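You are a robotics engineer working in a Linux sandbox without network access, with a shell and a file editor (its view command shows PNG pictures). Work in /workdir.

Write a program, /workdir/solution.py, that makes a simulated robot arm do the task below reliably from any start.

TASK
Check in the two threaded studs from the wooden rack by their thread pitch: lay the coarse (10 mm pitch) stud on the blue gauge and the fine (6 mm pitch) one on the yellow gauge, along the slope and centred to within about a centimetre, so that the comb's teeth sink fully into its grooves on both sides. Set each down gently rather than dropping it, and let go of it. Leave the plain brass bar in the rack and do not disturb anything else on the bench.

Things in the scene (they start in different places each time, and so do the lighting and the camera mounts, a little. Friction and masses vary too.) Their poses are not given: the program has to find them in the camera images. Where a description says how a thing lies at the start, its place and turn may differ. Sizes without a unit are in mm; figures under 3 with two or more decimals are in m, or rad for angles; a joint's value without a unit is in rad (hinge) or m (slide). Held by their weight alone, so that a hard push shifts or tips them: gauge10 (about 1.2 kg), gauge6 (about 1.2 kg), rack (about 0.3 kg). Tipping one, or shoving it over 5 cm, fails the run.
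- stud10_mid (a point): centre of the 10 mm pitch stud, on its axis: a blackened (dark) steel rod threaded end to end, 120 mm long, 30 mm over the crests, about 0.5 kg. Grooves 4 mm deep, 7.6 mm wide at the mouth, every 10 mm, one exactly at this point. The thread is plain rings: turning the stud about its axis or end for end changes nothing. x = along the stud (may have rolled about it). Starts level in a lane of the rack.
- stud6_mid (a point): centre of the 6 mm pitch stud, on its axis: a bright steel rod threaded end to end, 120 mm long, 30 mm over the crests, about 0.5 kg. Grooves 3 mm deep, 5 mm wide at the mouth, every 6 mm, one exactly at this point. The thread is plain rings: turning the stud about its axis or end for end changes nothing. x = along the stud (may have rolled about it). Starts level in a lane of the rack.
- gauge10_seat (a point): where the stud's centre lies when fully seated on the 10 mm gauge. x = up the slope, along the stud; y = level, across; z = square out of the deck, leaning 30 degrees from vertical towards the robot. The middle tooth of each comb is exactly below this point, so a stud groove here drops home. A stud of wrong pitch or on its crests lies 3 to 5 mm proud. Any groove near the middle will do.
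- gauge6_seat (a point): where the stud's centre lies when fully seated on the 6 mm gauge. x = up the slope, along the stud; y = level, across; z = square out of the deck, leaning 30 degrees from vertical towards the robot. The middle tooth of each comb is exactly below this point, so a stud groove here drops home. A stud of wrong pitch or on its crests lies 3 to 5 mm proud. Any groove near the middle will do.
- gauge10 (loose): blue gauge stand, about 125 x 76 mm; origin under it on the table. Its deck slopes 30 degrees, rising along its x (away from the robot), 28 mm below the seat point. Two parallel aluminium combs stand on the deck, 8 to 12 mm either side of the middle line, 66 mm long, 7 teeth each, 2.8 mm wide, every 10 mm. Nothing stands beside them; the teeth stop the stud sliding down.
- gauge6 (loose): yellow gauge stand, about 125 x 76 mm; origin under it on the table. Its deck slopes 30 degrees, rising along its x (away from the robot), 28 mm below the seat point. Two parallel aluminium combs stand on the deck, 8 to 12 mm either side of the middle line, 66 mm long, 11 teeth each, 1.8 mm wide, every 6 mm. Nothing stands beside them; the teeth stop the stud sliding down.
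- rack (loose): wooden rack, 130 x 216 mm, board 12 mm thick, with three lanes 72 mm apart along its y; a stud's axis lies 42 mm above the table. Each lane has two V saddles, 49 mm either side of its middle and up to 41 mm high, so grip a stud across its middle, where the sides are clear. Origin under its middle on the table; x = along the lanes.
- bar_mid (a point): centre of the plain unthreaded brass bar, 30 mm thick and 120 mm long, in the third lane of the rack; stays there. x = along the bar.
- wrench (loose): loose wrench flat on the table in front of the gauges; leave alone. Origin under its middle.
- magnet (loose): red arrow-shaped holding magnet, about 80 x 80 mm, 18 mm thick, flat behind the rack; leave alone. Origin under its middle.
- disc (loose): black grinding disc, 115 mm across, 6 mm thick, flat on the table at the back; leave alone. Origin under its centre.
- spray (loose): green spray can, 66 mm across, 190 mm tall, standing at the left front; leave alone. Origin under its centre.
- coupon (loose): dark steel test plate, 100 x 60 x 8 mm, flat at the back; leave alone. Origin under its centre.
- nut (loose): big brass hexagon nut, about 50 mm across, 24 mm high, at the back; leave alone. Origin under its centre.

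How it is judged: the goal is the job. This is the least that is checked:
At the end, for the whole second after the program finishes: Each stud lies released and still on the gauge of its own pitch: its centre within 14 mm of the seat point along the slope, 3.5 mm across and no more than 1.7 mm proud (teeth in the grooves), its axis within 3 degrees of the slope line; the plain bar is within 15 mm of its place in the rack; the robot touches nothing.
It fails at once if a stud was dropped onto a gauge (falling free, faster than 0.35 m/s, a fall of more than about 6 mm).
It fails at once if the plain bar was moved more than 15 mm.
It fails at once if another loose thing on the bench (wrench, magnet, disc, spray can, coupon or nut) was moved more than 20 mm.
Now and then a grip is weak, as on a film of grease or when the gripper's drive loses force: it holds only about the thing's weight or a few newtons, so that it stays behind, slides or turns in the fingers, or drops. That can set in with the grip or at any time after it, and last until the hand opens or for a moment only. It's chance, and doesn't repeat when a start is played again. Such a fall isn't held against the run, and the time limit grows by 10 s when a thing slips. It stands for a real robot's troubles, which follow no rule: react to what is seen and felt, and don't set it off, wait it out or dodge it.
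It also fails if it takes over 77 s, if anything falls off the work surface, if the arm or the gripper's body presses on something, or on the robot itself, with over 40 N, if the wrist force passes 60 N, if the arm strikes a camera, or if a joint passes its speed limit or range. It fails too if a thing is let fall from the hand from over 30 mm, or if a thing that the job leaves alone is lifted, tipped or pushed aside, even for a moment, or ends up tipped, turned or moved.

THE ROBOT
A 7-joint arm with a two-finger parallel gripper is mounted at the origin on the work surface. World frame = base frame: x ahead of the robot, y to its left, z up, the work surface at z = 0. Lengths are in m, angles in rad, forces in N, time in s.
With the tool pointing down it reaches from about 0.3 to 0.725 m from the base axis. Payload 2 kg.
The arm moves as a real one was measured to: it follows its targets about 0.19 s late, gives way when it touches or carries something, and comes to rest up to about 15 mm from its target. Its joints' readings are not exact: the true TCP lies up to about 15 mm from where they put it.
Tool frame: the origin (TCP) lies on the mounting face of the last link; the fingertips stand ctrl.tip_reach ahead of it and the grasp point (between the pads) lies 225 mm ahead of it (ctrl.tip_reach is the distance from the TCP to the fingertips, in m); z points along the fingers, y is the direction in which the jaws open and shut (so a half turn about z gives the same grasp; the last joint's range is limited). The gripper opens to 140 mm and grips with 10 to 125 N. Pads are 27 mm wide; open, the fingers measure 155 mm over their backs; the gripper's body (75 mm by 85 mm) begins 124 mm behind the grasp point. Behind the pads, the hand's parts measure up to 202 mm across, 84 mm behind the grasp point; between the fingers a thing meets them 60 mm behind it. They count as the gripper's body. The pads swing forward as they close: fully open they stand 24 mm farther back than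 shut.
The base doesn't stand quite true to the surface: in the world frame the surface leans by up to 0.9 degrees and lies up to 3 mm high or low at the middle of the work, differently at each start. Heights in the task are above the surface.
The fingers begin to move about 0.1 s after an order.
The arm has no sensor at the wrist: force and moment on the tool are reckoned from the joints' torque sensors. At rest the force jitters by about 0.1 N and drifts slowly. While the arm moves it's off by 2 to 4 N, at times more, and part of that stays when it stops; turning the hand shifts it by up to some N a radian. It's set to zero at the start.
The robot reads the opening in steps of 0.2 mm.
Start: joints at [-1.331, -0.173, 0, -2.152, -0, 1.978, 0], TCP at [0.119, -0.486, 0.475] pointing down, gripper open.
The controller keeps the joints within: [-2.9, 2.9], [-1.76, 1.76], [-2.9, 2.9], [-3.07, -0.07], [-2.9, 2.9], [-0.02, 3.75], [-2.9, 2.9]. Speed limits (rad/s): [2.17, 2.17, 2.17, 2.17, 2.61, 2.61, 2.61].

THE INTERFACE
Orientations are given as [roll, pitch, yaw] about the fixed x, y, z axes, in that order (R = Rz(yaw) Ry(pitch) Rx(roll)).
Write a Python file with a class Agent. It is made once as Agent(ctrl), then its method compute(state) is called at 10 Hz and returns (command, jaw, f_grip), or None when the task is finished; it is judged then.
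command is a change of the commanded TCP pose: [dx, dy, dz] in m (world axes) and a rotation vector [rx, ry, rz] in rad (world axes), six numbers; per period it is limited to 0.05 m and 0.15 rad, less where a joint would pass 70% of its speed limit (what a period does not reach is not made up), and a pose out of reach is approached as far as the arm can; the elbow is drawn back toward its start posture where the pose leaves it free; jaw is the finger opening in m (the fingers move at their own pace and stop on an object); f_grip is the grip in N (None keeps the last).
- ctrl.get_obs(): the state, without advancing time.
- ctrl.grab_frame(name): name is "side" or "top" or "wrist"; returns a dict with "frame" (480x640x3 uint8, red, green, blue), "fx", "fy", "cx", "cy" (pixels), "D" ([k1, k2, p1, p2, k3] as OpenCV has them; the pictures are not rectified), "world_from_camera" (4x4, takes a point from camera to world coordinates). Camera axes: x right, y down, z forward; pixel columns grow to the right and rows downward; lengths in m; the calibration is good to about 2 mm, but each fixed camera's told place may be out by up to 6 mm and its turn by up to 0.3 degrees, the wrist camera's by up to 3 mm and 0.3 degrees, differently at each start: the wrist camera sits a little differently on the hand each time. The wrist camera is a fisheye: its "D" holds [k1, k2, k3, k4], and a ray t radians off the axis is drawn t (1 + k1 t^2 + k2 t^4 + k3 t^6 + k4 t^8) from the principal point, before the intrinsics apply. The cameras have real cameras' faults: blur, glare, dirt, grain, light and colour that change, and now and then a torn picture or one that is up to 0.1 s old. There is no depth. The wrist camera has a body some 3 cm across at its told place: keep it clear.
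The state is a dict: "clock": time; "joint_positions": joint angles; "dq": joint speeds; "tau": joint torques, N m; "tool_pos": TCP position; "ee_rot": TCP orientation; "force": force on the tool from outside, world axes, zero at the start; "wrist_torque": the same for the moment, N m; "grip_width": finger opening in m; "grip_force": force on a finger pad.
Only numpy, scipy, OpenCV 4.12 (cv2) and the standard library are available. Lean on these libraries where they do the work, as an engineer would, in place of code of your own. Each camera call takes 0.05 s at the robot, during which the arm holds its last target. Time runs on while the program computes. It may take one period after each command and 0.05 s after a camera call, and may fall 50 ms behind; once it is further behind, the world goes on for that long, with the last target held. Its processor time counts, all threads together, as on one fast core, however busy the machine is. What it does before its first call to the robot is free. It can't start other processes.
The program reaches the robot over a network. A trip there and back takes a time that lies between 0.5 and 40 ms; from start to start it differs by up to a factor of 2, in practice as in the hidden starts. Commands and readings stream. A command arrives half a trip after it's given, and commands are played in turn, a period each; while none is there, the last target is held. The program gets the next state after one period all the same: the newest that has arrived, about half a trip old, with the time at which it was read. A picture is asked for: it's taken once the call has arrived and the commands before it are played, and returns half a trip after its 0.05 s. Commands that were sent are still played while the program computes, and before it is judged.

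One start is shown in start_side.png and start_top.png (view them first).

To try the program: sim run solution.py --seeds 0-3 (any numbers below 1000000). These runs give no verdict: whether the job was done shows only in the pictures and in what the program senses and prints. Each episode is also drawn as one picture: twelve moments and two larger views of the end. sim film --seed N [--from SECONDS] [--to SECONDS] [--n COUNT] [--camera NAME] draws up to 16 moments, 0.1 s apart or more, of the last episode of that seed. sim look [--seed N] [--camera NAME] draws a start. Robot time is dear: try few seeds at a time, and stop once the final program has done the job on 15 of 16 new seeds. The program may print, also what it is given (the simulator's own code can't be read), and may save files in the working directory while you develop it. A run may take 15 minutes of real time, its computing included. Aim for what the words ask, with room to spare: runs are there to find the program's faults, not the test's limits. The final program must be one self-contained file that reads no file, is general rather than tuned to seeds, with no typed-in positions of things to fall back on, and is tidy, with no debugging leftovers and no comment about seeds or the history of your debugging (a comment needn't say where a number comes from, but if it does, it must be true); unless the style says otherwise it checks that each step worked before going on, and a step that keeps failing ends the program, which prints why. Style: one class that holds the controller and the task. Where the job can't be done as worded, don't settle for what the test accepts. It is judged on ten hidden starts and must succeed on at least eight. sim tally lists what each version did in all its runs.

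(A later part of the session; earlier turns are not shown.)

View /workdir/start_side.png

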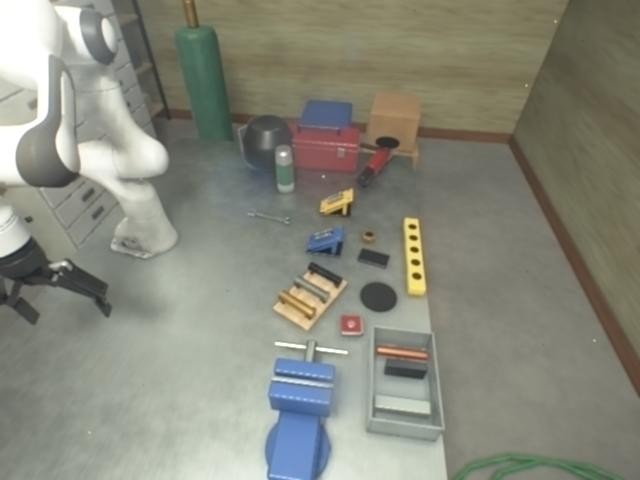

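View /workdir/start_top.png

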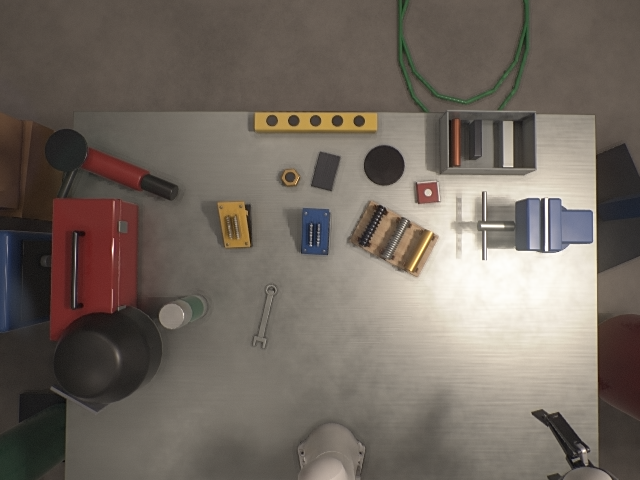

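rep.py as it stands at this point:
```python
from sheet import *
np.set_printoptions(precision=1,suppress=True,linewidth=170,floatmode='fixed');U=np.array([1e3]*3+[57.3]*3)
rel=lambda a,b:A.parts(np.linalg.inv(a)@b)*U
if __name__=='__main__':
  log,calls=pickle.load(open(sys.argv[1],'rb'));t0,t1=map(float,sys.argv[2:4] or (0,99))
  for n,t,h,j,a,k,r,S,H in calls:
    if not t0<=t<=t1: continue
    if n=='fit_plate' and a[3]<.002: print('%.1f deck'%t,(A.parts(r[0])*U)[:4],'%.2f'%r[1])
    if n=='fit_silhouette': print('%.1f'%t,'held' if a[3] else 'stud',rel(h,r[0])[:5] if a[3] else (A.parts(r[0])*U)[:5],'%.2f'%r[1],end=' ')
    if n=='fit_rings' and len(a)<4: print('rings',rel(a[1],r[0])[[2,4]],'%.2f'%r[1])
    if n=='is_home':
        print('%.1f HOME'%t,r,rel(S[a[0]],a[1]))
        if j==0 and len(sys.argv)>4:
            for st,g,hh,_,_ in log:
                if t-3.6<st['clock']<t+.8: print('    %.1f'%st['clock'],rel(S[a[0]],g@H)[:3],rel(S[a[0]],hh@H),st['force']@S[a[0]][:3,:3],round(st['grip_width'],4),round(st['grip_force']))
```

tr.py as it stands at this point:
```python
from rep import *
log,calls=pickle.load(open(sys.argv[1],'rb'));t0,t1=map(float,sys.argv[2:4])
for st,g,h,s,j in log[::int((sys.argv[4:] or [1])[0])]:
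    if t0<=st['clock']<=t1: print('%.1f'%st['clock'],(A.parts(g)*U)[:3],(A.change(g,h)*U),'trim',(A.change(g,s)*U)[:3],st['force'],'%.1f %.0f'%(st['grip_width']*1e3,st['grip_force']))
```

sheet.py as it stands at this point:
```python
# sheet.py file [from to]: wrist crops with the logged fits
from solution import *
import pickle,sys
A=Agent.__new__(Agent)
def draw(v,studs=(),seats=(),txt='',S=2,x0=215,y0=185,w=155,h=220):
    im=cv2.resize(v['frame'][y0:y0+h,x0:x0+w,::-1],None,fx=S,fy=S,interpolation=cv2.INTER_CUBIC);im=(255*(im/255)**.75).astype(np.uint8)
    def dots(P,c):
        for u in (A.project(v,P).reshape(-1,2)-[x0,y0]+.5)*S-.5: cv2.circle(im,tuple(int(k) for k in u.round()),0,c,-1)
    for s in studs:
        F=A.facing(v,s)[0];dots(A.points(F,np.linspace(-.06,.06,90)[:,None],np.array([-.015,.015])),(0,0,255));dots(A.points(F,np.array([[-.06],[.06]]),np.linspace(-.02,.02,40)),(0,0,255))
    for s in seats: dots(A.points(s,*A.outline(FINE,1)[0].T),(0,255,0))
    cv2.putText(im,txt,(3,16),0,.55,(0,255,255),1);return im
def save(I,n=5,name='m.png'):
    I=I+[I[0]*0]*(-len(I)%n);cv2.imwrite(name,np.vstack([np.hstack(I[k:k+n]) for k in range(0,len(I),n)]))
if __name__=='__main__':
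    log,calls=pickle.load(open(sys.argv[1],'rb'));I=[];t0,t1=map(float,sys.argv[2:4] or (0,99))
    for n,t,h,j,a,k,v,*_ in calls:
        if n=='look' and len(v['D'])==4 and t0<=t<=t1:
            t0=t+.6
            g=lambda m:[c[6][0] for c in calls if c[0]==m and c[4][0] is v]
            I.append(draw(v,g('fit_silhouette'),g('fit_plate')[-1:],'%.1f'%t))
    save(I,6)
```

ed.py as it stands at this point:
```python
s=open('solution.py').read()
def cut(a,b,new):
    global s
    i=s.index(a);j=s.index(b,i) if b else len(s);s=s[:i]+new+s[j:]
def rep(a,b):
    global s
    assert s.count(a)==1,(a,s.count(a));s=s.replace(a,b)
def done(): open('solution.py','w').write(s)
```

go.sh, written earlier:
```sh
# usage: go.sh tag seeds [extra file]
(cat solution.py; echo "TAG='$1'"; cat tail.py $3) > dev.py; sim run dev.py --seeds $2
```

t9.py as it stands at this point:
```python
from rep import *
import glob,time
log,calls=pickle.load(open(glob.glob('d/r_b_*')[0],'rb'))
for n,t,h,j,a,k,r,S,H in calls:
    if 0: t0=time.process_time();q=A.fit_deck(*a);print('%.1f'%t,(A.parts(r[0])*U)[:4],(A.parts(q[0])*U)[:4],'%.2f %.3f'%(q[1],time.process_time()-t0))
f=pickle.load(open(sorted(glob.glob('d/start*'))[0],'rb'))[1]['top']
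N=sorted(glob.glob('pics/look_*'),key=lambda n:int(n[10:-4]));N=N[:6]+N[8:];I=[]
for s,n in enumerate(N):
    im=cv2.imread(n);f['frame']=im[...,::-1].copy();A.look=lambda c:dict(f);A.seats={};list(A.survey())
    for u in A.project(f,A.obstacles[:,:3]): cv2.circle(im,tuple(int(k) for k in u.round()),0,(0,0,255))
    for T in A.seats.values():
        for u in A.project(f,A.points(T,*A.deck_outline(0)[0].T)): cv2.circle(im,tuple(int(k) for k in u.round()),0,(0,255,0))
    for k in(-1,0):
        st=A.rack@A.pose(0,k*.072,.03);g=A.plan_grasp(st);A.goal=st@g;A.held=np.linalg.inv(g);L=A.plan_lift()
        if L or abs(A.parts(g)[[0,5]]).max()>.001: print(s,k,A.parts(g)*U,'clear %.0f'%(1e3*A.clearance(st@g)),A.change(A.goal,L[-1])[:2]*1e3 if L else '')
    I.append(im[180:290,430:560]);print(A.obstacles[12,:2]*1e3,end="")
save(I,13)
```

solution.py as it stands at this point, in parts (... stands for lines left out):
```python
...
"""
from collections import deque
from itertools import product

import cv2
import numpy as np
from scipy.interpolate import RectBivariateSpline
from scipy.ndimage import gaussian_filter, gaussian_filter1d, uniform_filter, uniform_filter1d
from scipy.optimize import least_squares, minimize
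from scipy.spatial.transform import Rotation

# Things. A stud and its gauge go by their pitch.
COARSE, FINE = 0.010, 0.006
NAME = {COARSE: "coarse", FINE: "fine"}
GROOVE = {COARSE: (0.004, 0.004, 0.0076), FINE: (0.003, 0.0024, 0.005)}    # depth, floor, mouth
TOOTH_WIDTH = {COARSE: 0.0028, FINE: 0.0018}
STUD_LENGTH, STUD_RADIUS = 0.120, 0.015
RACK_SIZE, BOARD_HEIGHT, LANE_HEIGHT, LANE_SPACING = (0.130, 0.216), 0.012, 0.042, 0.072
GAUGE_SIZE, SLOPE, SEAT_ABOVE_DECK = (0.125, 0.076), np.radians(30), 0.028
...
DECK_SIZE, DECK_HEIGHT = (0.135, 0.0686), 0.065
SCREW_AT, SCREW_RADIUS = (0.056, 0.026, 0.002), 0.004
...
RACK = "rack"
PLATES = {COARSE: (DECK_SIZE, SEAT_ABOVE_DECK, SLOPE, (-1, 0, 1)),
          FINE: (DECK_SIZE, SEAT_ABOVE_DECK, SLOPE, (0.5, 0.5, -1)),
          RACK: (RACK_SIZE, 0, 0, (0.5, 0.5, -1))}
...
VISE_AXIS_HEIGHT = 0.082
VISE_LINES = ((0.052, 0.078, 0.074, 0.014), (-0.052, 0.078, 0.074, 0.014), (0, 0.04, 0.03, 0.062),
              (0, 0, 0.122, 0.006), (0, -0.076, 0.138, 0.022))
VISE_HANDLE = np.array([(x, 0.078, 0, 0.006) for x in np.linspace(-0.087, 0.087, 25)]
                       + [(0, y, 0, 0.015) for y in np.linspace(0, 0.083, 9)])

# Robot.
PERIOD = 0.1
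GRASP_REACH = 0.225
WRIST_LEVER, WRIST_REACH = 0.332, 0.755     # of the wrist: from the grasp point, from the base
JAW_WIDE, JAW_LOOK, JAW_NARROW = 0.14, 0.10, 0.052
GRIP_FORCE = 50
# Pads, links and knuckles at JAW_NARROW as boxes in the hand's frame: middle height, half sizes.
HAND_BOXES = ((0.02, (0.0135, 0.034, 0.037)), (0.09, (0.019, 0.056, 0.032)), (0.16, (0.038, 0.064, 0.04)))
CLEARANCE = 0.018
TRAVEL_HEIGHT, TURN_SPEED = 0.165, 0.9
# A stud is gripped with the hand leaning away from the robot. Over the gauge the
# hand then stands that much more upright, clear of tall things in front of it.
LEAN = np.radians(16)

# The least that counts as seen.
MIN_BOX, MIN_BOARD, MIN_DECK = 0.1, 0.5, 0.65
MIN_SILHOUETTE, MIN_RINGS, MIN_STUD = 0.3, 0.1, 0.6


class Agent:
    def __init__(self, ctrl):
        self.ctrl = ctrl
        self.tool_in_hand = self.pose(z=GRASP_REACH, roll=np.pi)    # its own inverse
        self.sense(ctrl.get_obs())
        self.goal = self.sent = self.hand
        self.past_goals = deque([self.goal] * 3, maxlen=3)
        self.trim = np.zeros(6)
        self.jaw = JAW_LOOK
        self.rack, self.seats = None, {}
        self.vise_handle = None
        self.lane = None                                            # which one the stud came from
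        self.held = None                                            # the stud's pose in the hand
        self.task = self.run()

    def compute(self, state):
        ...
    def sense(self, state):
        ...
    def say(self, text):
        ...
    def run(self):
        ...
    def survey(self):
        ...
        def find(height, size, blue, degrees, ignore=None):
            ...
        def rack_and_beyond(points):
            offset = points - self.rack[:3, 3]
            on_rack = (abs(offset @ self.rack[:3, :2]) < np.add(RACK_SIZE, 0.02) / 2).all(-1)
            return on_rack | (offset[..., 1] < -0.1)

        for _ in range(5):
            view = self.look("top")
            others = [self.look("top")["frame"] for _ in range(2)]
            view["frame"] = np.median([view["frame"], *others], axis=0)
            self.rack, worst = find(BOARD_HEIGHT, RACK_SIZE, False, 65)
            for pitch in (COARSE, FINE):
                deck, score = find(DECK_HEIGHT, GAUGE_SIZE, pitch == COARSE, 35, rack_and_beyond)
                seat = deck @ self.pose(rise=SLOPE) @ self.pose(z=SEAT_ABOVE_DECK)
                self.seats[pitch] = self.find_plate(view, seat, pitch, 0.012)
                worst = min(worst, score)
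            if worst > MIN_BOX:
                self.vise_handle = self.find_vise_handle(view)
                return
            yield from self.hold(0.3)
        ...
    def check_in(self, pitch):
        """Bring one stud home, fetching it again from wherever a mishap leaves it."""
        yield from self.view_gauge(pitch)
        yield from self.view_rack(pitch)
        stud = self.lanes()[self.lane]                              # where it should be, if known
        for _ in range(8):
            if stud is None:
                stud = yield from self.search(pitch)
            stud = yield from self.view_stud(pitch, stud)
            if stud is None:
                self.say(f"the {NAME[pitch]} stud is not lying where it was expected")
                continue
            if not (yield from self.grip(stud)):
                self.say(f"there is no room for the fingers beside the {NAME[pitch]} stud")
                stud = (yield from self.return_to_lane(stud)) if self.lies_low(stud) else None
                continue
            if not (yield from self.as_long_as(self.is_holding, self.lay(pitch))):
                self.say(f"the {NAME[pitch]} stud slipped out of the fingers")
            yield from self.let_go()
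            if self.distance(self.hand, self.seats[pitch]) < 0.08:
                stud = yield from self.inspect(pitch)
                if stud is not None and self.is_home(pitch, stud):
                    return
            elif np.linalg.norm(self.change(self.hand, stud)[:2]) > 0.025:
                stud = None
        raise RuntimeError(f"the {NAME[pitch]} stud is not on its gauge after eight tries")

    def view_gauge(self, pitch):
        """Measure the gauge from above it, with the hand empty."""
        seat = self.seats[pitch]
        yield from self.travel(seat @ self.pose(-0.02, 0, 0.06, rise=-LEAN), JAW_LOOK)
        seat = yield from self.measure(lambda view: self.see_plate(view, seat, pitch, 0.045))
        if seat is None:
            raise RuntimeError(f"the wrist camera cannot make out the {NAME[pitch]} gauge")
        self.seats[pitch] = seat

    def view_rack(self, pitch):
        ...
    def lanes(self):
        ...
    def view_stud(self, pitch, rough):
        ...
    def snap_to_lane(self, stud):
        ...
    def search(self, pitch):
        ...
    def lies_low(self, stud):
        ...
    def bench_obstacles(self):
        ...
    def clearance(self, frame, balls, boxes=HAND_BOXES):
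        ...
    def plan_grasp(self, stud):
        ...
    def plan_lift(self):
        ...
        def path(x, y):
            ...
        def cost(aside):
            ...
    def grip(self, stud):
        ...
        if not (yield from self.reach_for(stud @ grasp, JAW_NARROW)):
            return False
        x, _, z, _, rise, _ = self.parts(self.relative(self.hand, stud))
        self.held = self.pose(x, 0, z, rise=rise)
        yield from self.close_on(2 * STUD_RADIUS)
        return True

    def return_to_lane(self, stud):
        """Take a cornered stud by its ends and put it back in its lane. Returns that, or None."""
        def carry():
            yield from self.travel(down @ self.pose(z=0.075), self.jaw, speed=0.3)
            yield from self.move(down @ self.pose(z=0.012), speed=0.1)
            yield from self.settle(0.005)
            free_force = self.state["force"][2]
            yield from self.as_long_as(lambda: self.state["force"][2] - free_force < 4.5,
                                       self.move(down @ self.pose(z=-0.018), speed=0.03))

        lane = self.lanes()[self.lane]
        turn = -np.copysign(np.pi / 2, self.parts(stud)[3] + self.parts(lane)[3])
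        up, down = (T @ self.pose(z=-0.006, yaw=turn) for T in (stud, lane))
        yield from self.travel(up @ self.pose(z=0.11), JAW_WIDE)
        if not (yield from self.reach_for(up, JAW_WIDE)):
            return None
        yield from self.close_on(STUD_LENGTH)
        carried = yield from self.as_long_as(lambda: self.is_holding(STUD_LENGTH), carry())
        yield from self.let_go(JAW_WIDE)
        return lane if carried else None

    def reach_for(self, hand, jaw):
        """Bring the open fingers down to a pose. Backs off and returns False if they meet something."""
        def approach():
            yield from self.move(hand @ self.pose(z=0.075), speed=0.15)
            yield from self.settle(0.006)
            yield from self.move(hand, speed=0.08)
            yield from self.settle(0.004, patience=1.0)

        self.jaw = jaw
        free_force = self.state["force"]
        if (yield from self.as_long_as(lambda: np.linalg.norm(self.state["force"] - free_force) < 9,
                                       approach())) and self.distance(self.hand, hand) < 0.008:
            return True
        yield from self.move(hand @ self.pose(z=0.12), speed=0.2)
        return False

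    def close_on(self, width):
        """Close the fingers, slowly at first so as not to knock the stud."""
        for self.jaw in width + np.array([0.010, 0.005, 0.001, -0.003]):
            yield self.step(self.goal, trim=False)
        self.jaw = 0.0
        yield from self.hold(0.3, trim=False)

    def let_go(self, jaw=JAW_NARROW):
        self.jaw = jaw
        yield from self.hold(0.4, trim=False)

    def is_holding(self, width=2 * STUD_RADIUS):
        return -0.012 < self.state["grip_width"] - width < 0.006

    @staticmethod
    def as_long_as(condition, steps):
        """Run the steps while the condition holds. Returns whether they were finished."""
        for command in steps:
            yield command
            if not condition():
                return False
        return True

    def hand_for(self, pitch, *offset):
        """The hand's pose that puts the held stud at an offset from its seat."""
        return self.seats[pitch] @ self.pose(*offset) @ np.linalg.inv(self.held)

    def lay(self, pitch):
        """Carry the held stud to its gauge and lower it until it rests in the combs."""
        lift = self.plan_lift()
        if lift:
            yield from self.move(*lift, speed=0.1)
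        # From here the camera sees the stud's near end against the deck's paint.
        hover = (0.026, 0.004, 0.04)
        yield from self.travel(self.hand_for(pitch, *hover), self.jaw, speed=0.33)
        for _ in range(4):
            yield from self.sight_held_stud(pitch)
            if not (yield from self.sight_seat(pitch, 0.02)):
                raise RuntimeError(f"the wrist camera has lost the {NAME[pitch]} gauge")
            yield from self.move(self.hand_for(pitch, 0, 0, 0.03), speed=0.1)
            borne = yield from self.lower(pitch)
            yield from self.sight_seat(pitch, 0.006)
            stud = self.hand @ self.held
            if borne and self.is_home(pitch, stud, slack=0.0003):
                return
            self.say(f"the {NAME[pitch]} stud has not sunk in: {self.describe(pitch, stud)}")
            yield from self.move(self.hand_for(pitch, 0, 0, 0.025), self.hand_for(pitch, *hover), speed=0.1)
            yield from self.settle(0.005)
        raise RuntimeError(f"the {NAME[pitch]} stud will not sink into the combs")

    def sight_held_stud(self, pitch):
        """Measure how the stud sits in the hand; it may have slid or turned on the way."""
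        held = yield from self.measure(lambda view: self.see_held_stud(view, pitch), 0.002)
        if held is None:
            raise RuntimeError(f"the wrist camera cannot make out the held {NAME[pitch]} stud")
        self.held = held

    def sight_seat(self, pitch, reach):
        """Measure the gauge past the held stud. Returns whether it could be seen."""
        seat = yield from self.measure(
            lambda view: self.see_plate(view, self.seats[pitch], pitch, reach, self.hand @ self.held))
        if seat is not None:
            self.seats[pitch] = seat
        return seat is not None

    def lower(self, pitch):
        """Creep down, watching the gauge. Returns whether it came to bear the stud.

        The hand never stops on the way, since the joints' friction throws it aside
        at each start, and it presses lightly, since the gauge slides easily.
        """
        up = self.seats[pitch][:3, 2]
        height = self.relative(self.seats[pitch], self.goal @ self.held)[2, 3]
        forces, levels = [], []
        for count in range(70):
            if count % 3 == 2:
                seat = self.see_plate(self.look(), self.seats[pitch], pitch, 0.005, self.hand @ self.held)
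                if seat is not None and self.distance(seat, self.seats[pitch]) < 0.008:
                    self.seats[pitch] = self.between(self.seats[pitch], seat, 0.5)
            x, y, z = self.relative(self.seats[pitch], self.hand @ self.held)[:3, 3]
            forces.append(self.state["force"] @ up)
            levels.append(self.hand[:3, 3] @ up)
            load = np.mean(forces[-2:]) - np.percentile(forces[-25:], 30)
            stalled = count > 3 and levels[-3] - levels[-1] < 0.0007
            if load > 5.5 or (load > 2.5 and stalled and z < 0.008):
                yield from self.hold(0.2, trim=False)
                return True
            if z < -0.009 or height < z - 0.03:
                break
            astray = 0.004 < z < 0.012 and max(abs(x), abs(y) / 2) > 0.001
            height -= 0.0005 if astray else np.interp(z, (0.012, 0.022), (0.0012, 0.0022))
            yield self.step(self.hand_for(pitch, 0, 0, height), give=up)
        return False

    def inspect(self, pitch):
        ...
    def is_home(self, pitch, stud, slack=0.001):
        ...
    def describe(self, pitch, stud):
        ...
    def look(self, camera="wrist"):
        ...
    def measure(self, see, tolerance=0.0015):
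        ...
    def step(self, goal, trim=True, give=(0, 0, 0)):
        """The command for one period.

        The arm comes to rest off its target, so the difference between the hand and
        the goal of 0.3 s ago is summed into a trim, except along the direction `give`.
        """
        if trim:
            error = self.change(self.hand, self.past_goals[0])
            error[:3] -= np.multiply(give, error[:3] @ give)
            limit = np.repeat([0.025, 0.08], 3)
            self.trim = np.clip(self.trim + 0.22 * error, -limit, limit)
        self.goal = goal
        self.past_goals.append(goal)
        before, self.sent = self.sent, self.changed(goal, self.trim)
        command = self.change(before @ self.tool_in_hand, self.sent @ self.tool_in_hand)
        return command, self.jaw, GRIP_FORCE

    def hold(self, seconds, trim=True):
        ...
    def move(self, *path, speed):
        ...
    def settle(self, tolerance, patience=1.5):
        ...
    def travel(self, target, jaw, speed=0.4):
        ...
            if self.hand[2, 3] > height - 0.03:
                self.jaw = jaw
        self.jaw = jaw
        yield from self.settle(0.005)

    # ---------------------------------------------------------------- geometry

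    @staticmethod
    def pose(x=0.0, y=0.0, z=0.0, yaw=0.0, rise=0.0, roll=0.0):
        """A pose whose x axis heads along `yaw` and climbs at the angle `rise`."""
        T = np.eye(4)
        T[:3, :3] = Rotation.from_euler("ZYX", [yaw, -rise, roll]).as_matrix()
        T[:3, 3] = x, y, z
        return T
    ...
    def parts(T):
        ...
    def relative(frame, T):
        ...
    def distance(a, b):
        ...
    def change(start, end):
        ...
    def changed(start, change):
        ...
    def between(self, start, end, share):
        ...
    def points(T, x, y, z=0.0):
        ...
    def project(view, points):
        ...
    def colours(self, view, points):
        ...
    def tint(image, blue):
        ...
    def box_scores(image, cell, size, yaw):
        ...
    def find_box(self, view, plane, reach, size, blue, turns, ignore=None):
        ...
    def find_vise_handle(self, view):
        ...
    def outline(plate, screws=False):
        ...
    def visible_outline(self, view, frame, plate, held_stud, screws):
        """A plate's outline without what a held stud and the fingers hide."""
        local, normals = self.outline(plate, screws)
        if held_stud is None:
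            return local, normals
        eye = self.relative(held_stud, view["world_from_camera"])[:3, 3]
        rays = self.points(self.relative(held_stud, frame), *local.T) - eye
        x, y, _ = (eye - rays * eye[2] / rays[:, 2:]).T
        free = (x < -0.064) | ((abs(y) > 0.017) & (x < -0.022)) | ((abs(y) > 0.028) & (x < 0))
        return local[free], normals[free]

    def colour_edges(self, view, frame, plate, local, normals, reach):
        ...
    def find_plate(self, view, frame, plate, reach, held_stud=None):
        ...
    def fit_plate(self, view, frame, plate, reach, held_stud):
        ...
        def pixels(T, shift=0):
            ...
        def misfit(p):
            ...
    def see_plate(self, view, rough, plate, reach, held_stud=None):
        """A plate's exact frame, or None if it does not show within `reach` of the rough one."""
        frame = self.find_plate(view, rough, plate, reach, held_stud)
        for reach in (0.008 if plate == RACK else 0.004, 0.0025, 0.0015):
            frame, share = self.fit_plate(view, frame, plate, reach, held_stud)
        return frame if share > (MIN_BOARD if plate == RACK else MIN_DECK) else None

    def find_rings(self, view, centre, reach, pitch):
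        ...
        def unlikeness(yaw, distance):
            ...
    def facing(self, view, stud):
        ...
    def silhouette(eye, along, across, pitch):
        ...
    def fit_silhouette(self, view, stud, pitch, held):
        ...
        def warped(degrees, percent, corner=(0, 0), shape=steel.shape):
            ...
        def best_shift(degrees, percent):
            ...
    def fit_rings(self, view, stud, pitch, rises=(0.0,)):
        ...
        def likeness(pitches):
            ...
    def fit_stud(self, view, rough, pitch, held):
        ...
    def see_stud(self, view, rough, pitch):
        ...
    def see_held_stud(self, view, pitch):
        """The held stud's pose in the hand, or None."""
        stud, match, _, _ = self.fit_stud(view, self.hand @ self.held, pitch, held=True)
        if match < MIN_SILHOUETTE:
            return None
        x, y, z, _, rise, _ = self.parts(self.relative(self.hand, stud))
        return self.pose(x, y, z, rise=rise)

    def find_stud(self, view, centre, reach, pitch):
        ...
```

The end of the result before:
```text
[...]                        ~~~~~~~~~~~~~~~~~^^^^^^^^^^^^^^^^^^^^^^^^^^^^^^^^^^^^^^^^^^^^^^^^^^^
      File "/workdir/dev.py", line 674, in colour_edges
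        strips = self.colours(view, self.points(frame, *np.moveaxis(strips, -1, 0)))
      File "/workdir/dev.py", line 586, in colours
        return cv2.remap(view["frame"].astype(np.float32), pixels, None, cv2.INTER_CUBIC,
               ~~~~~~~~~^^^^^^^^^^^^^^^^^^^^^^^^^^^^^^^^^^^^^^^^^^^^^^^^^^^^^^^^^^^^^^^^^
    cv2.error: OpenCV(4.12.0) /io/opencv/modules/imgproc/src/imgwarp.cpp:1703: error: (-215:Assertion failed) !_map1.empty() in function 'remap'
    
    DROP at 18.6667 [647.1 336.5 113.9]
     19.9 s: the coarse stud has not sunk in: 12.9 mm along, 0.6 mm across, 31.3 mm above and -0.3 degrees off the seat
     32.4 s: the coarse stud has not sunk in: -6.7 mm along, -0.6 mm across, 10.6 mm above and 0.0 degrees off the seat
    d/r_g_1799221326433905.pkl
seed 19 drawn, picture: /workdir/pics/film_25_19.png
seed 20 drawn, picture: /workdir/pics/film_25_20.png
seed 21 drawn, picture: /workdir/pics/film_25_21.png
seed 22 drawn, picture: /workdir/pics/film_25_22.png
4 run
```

```bash
cd /workdir; python3 rep.py d/r_g_1799221075436628.pkl 17 42 | grep -v deck; python3 rep.py d/r_g_1799221326433905.pkl 16 36 | grep -v deck; python3 tr.py d/r_g_1799221326433905.pkl 18.4 20.2;  python3 sheet.py d/r_g_1799221326433905.pkl 16 36; python3 -c "
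import cv2
i=cv2.imread('m.png');cv2.imwrite('m.png',i[:880])"
```

View /workdir/m.png

```text
rings [ 0.0 -0.0] 0.17
17.3 stud [548.2  93.7  19.2 -24.3  -0.0] 0.40 rings [ 4.2 -0.0] 0.33
19.3 stud [546.6  87.9  14.8 -24.6  -0.0] 0.46 rings [ 7.8 -0.0] 0.65
19.4 stud [546.6  88.4  16.2 -24.1  -0.0] 0.46 rings [ 5.2 -0.0] 0.73
26.4 held [ 28.0   1.0 -12.7   0.0  16.0] 0.72 rings [13.2 -0.0] 0.35
26.6 held [27.2  1.3 -8.4 -0.0 16.0] 0.77 rings [ 8.3 -0.0] 0.37
26.7 held [27.2  1.3 -8.4 -0.0 16.0] 0.77 rings [ 8.3 -0.0] 0.37
34.6 held [26.7  1.2 -4.3 -0.0 16.0] 0.82 rings [ 2.7 -0.0] 0.38
34.8 held [26.7  1.5 -4.5 -0.0 16.0] 0.80 rings [ 3.6 -0.0] 0.37
40.6 HOME True [ 0.3 -1.2 -6.1 -0.2  0.0 -0.2]
17.3 held [-3.8  0.5 -0.4  0.0 16.1] 0.88 rings [-0.9 -0.0] 0.60
17.5 held [-3.9  0.5 -0.7  0.0 16.1] 0.88 rings [ 0.0 -0.0] 0.61
19.9 HOME False [12.9  0.6 31.3 -0.3  1.2  0.2]
22.2 held [  3.7   0.3 -23.6  -0.0  16.1] 0.31 22.2 held [-16.1  -0.6 -31.1  -0.0  40.1] 0.57 rings [11.2 -0.0] 0.43
22.4 held [  3.8   0.3 -24.5   0.0  16.1] 0.30 22.4 held [-16.4  -0.6 -29.9  -0.1  40.1] 0.57 rings [10.3 -0.0] 0.42
35.3 held [-30.1  -0.7 -48.6  -0.0  40.1] 0.68 rings [ 6.2 -0.0] 0.61
35.5 held [-30.1  -0.7 -48.8   0.0  40.1] 0.68 rings [ 6.2 -0.0] 0.61
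18.5 [641.0 333.5 111.2] [12.5  5.5 13.4 -0.4  0.0 -0.1] trim [ 5.3  6.4 21.2] [ 3.8 -0.3 -3.9] 26.9 49
18.6 [642.1 333.6 109.3] [ 7.8  4.0  9.3 -0.5  0.3 -0.1] trim [ 4.1  5.9 20.4] [ 4.4 -2.0 -4.2] 26.9 49
18.7 [643.2 333.7 107.4] [ 3.9  2.8  6.5 -0.5  0.5 -0.1] trim [ 3.0  5.3 19.8] [ 2.6 -0.3 -4.8] 26.9 49
18.8 [643.8 333.8 105.7] [ 1.8  2.0  5.7 -0.4  0.5  0.0] trim [ 2.2  4.8 19.3] [ 2.4 -0.3 -4.1] 26.9 49
18.9 [644.9 333.9 103.8] [ 3.5  2.3 11.6  0.0 -0.2  0.1] trim [ 0.6  4.2 18.3] [ 2.2 -0.8 -0.7] 33.9 0
19.0 [646.0 334.0 101.9] [ 3.5  2.2 17.5  0.2 -0.6  0.1] trim [-1.6  3.6 17.1] [ 1.9 -0.6 -0.1] 33.9 0
19.1 [646.7 334.1 100.4] [ 2.5  1.7 19.9  0.3 -0.7  0.1] trim [-3.8  3.0 15.7] [ 2.3 -0.1  0.4] 33.9 0
19.3 [647.8 334.2  98.5] [ 2.3  0.8 20.9  0.4 -1.0  0.0] trim [-6.2  2.7 14.4] [ 1.0 -0.3  2.8] 26.1 52
19.4 [647.8 334.2  98.5] [ 2.2  0.8 20.9  0.4 -1.0  0.1] trim [-6.2  2.7 14.4] [1.5 0.0 3.4] 26.1 52
19.5 [647.8 334.2  98.5] [ 2.2  0.8 20.7  0.4 -1.1  0.1] trim [-6.2  2.7 14.4] [ 1.7 -0.0  4.5] 26.1 52
19.6 [647.8 334.2  98.5] [ 2.2  0.8 20.7  0.4 -1.1  0.1] trim [-6.2  2.7 14.4] [ 1.9 -0.0  4.5] 26.1 52
19.8 [647.8 334.2  98.5] [ 2.2  0.8 20.7  0.4 -1.2  0.1] trim [-6.2  2.7 14.4] [1.8 0.1 4.5] 26.1 52
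19.9 [647.0 334.1  99.8] [ 3.0  0.9 19.4  0.4 -1.2  0.0] trim [-6.2  2.7 14.4] [1.8 0.1 4.6] 26.1 52
20.0 [645.0 334.0 102.7] [ 5.0  1.0 16.4  0.4 -1.2 -0.0] trim [-6.2  2.7 14.4] [ 1.7 -0.0  4.5] 26.1 52
20.1 [644.0 334.2 107.6] [ 5.9  0.8 11.7  0.4 -1.2 -0.1] trim [-6.2  2.7 14.4] [ 2.2 -0.0  3.5] 26.1 52
```

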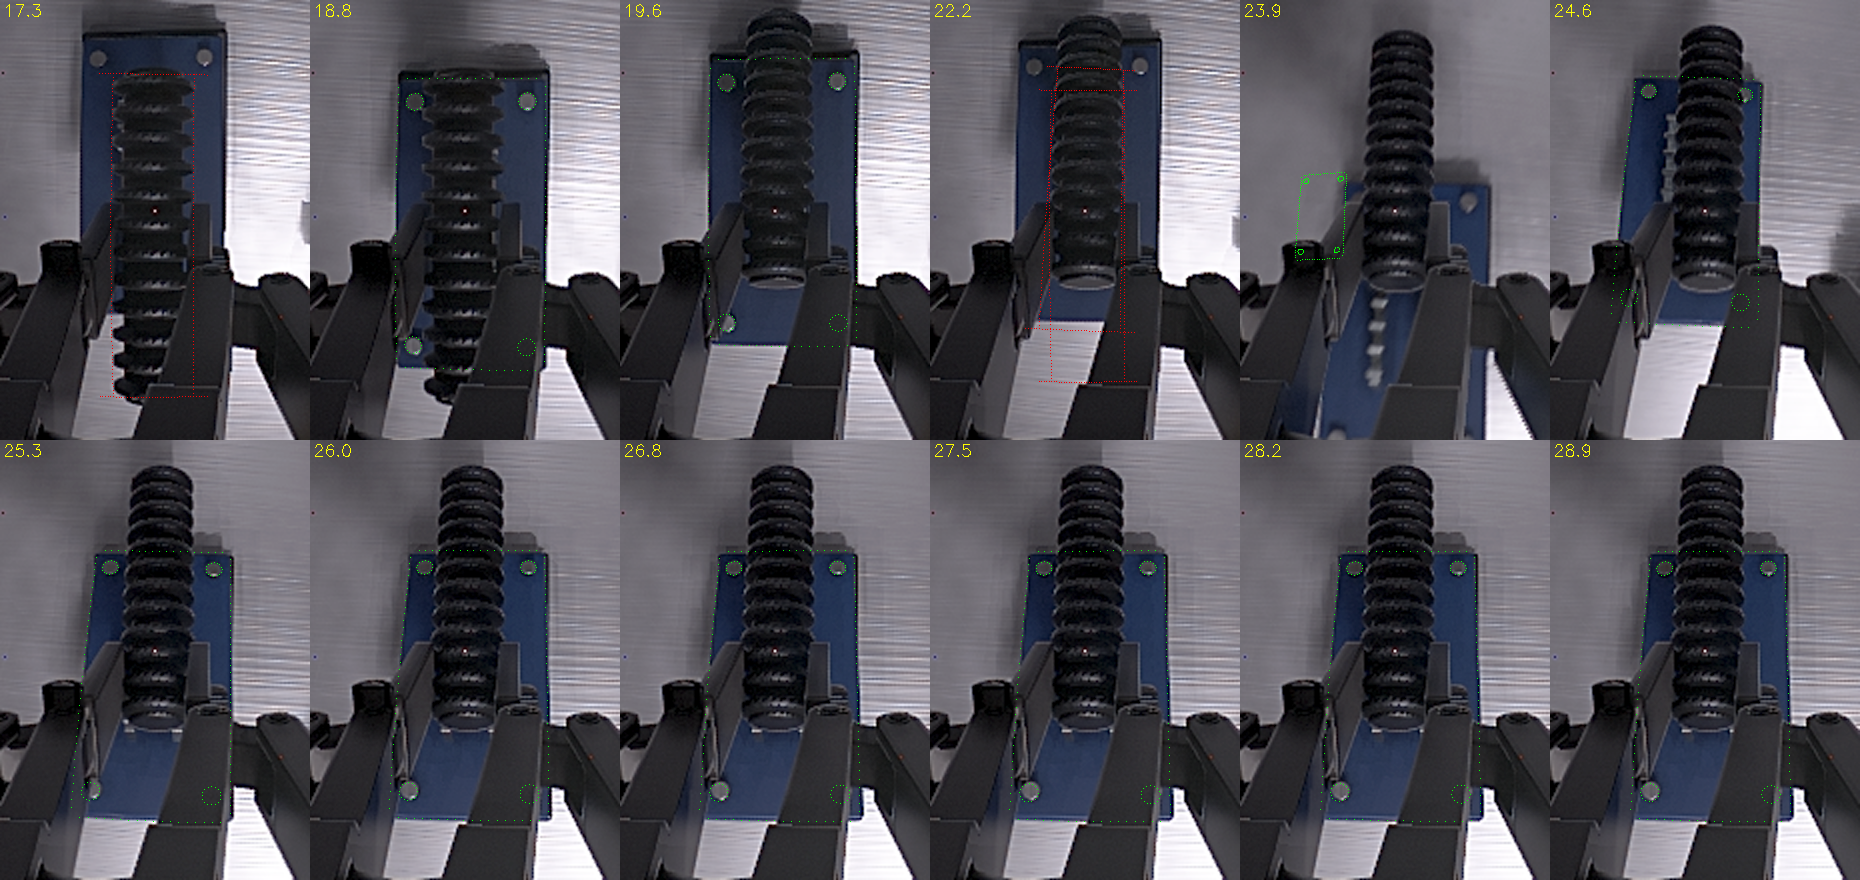

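```bash
cd /workdir; python3 - <<'E'
from ed import *
rep("        self.vise_handle = None\n","        self.vise_handle = self.free_spot = None\n")
rep("        self.jaw = JAW_LOOK\n","        self.jaw, self.grip_force = JAW_LOOK, FIRM_GRIP\n")
rep("GRIP_FORCE = 50","FIRM_GRIP, LIGHT_GRIP = 50, 15");rep("self.jaw, GRIP_FORCE","self.jaw, self.grip_force")
rep("                self.vise_handle = self.find_vise_handle(view)\n","                self.vise_handle = self.find_vise_handle(view)\n                self.free_spot = self.find_free_spot(view)\n")
rep('''    @staticmethod
    def outline(''','''    def find_free_spot(self, view):
        """The x and y of the emptiest patch of bench in front of the robot."""
        cell = 0.004
        x, y = np.mgrid[0.2:0.65:cell, -0.4:0.25:cell]
        level = np.log(self.colours(view, self.points(np.eye(4), x, y)) + 15)
        edges = gaussian_gradient_magnitude(level, 1.2, axes=(0, 1)).max(-1)
        clutter = maximum_filter(edges, round(0.22 / cell)) + 0.02 * abs(y)
        clutter[(abs(x - 0.42) > 0.09) | (abs(y + 0.08) > 0.2)] = np.inf
        return x.flat[clutter.argmin()], y.flat[clutter.argmin()]

    @staticmethod
    def outline(''')
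rep("from scipy.ndimage import gaussian_filter, gaussian_filter1d, uniform_filter, uniform_filter1d","from scipy.ndimage import (gaussian_filter, gaussian_filter1d, gaussian_gradient_magnitude,\n                           maximum_filter, uniform_filter, uniform_filter1d)")
cut("            if not (yield from self.grip(stud)):","    def view_gauge(",'''            if not (yield from self.grip(stud)):
                self.say(f"there is no room for the fingers beside the {NAME[pitch]} stud")
                if self.lies_low(stud):
                    yield from self.take_from_corner(stud)
                stud = None
                continue
            rests = yield from self.as_long_as(self.is_holding, self.lay(pitch))
            if not self.is_holding():
                self.say(f"the {NAME[pitch]} stud slipped out of the fingers")
            elif not rests:
                self.say(f"the {NAME[pitch]} stud needs a new grip")
                yield from self.put_aside(2 * STUD_RADIUS, JAW_NARROW)
                stud = None
                continue
            yield from self.let_go(JAW_NARROW)
            if self.distance(self.hand, self.seats[pitch]) < 0.09:
                stud = yield from self.inspect(pitch)
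                if stud is not None and self.is_home(pitch, stud):
                    return
            elif np.linalg.norm(self.change(self.hand, stud)[:2]) > 0.025:
                stud = None
        raise RuntimeError(f"the {NAME[pitch]} stud is not on its gauge after eight tries")

''')
cut("    def return_to_lane(","    def reach_for(",'''    def take_from_corner(self, stud):
        """Take a stud that lies close beside something by its ends, and put it where there is room."""
        hand = stud @ self.pose(z=-0.006, yaw=-np.copysign(np.pi / 2, self.parts(stud)[3]))
        yield from self.travel(hand @ self.pose(z=0.11), JAW_WIDE)
        if (yield from self.reach_for(hand, JAW_WIDE)):
            yield from self.close_on(STUD_LENGTH)
            yield from self.put_aside(STUD_LENGTH, JAW_WIDE)

    def put_aside(self, width, jaw):
        """Put the held stud down on the free spot. If it hangs askew, it turns level in a light grip."""
        def carry():
            high = self.pose(z=0.24 - self.goal[2, 3]) @ self.goal
            abreast = self.pose(y=down[1, 3] - high[1, 3]) @ high
            yield from self.move(high, abreast, down @ self.pose(z=0.2), down @ self.pose(z=0.11), speed=0.4)
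            free_force = self.state["force"][2]
            for command in chain(self.move(down, speed=0.06), self.hold(0.5)):
                yield command
                load = self.state["force"][2] - free_force
                if load > 4:
                    self.grip_force = LIGHT_GRIP
                if load > 15:
                    return

        # The fingertips stand farther back the wider they are apart.
        height = np.interp(width, (2 * STUD_RADIUS, STUD_LENGTH), (0.019, 0.007))
        down = self.pose(*self.free_spot, self.rack[2, 3] - BOARD_HEIGHT + height, self.parts(self.goal)[3])
        yield from self.as_long_as(lambda: self.is_holding(width), carry())
        yield from self.let_go(jaw)

''')
rep('''            yield from self.settle(0.004, patience=1.0)

''','''            yield from self.settle(0.004, patience=1.0)
            return self.distance(self.hand, hand) < 0.008

''')
rep("approach())) and self.distance(self.hand, hand) < 0.008:","approach())):")
rep("        for self.jaw in width +","        self.grip_force = FIRM_GRIP\n        for self.jaw in width +")
rep("def let_go(self, jaw=JAW_NARROW):","def let_go(self, jaw):")
cut("    def as_long_as(","    def hand_for(",'''    def as_long_as(condition, steps):
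        """Run the steps while the condition holds. Returns their result, or False if cut short."""
        try:
            while condition():
                yield next(steps)
        except StopIteration as finished:
            return finished.value
        return False

''')
cut("    def lay(","    def sight_seat(",'''    def lay(self, pitch):
        """Carry the held stud to its gauge and lower it. Returns whether it rests in the combs."""
        lift = self.plan_lift()
        if lift:
            yield from self.move(*lift, speed=0.1)
        # From here the camera sees the stud's near end against the deck's paint.
        hover = (0.026, 0.004, 0.04)
        yield from self.travel(self.hand_for(pitch, *hover), self.jaw, speed=0.33)
        for _ in range(3):
            if not (yield from self.sight_held_stud(pitch)):
                return False
            if not (yield from self.sight_seat(pitch, 0.02)):
                self.say(f"the {NAME[pitch]} gauge does not show past the stud")
                hover = np.add(hover, (0.01, 0, 0.01))
            else:
                yield from self.move(self.hand_for(pitch, 0, 0, 0.03), speed=0.1)
                borne = yield from self.lower(pitch)
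                yield from self.sight_seat(pitch, 0.006)
                stud = self.hand @ self.held
                if borne and self.is_home(pitch, stud, slack=0.0003):
                    return True
                self.say(f"the {NAME[pitch]} stud has not sunk in: {self.describe(pitch, stud)}")
            yield from self.move(self.goal @ self.pose(z=0.025, rise=0), self.hand_for(pitch, *hover), speed=0.1)
            yield from self.settle(0.005)
        return False

    def sight_held_stud(self, pitch):
        """Measure how the stud sits in the hand. Returns False if it has slid or turned too far."""
        held = yield from self.measure(lambda view: self.see_held_stud(view, pitch), 0.002)
        if held is None:
            return False
        x, _, z, _, rise, _ = self.parts(self.relative(self.held, held))
        self.held = held
        return abs(x) < 0.016 and abs(z) < 0.014 and abs(rise) < np.radians(13)

''')
rep("self.pose(z=0.025, rise=0)","self.pose(z=0.025)")
rep("if z < -0.009 or","if z < -0.012 or")
rep('''        stud, match, _, _ = self.fit_stud(view, self.hand @ self.held, pitch, held=True)
        if match < MIN_SILHOUETTE:
            return None
''','''        stud, match, by_rings, rings = self.fit_stud(view, self.hand @ self.held, pitch, held=True)
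        if match < MIN_SILHOUETTE:
            return None
        if rings > MIN_RINGS and self.distance(stud, by_rings) < 0.015:
            stud = self.between(stud, by_rings, 0.6)
''')
rep("MIN_STUD = 0.3,","MIN_STUD = 0.35,")
rep('''            frame, share = self.fit_plate(view, frame, plate, reach, held_stud)
''','''            before = frame
            frame, share = self.fit_plate(view, frame, plate, reach, held_stud)
            if self.distance(before, frame) > 0.03:
                return None
''')
rep("        return local[free], normals[free]","        return (local[free], normals[free]) if free.any() else (local, normals)")
done()
E
python3 - <<'E'
from rep import *
import glob
f=pickle.load(open(sorted(glob.glob('d/start*'))[0],'rb'))[1]['top']
N=sorted(glob.glob('pics/look_*'),key=lambda n:int(n[10:-4]));N=N[:6]+N[8:];I=[]
for n in N[:72]:
    im=cv2.imread(n);f['frame']=im[...,::-1].copy();x,y=A.find_free_spot(f);cv2.circle(im,tuple(int(k) for k in A.project(f,np.array([x,y,0]))),36,(0,0,255),2);I.append(cv2.resize(im[200:410,200:500],None,fx=.65,fy=.65,interpolation=cv2.INTER_AREA))
save(I,9)
E
cat > corner.py <<'E'

class Agent(Agent):
    _c=0
    def grip(s,stud):
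        if s.lies_low(stud) and not s._c: s._c=1;return False
        return (yield from super().grip(stud))
E
rm d/r_g_*; bash go.sh h 22-22 drop.py; bash go.sh h 21-21 "drop.py corner.py"
```

View /workdir/m.png

```text
seed 22: ran (63.01 s, 0.92 s of it while the program computed)
  peaks (forces smoothed over 0.04 s; joint_speed as a share of its limit): {'wrist_N': 9.49, 'joint_speed': 0.57}
  printed:
    DROP at 16.0167 [635.9 328.6 152.4]
     16.5 s: the coarse stud slipped out of the fingers
     39.1 s: the coarse stud lies -1.9 mm along, 0.1 mm across, -1.9 mm above and -0.0 degrees off the seat
     61.7 s: the fine stud lies -1.3 mm along, 0.8 mm across, 0.3 mm above and 0.0 degrees off the seat
     61.7 s: both studs are checked in
    d/r_h_1799221807473097.pkl
seed 22 drawn, picture: /workdir/pics/film_26_22.png
1 run
seed 21: ran (88.61 s, 0.97 s of it while the program computed)
  peaks (forces smoothed over 0.04 s; joint_speed as a share of its limit): {'wrist_N': 11.02, 'joint_speed': 0.47}
  printed:
    DROP at 16.6667 [477.2 -70.5 150.6]
     17.2 s: the fine stud slipped out of the fingers
     21.0 s: there is no room for the fingers beside the fine stud
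     47.9 s: the fine stud lies -1.4 mm along, -0.3 mm across, 0.1 mm above and -0.0 degrees off the seat
     61.4 s: the coarse stud slipped out of the fingers
     66.5 s: there is no room for the fingers beside the coarse stud
     87.2 s: the coarse stud lies -2.0 mm along, -0.4 mm across, -2.2 mm above and 0.3 degrees off the seat
     87.2 s: both studs are checked in
    d/r_h_1799222048081450.pkl
seed 21 drawn, picture: /workdir/pics/film_27_21.png
1 run
```

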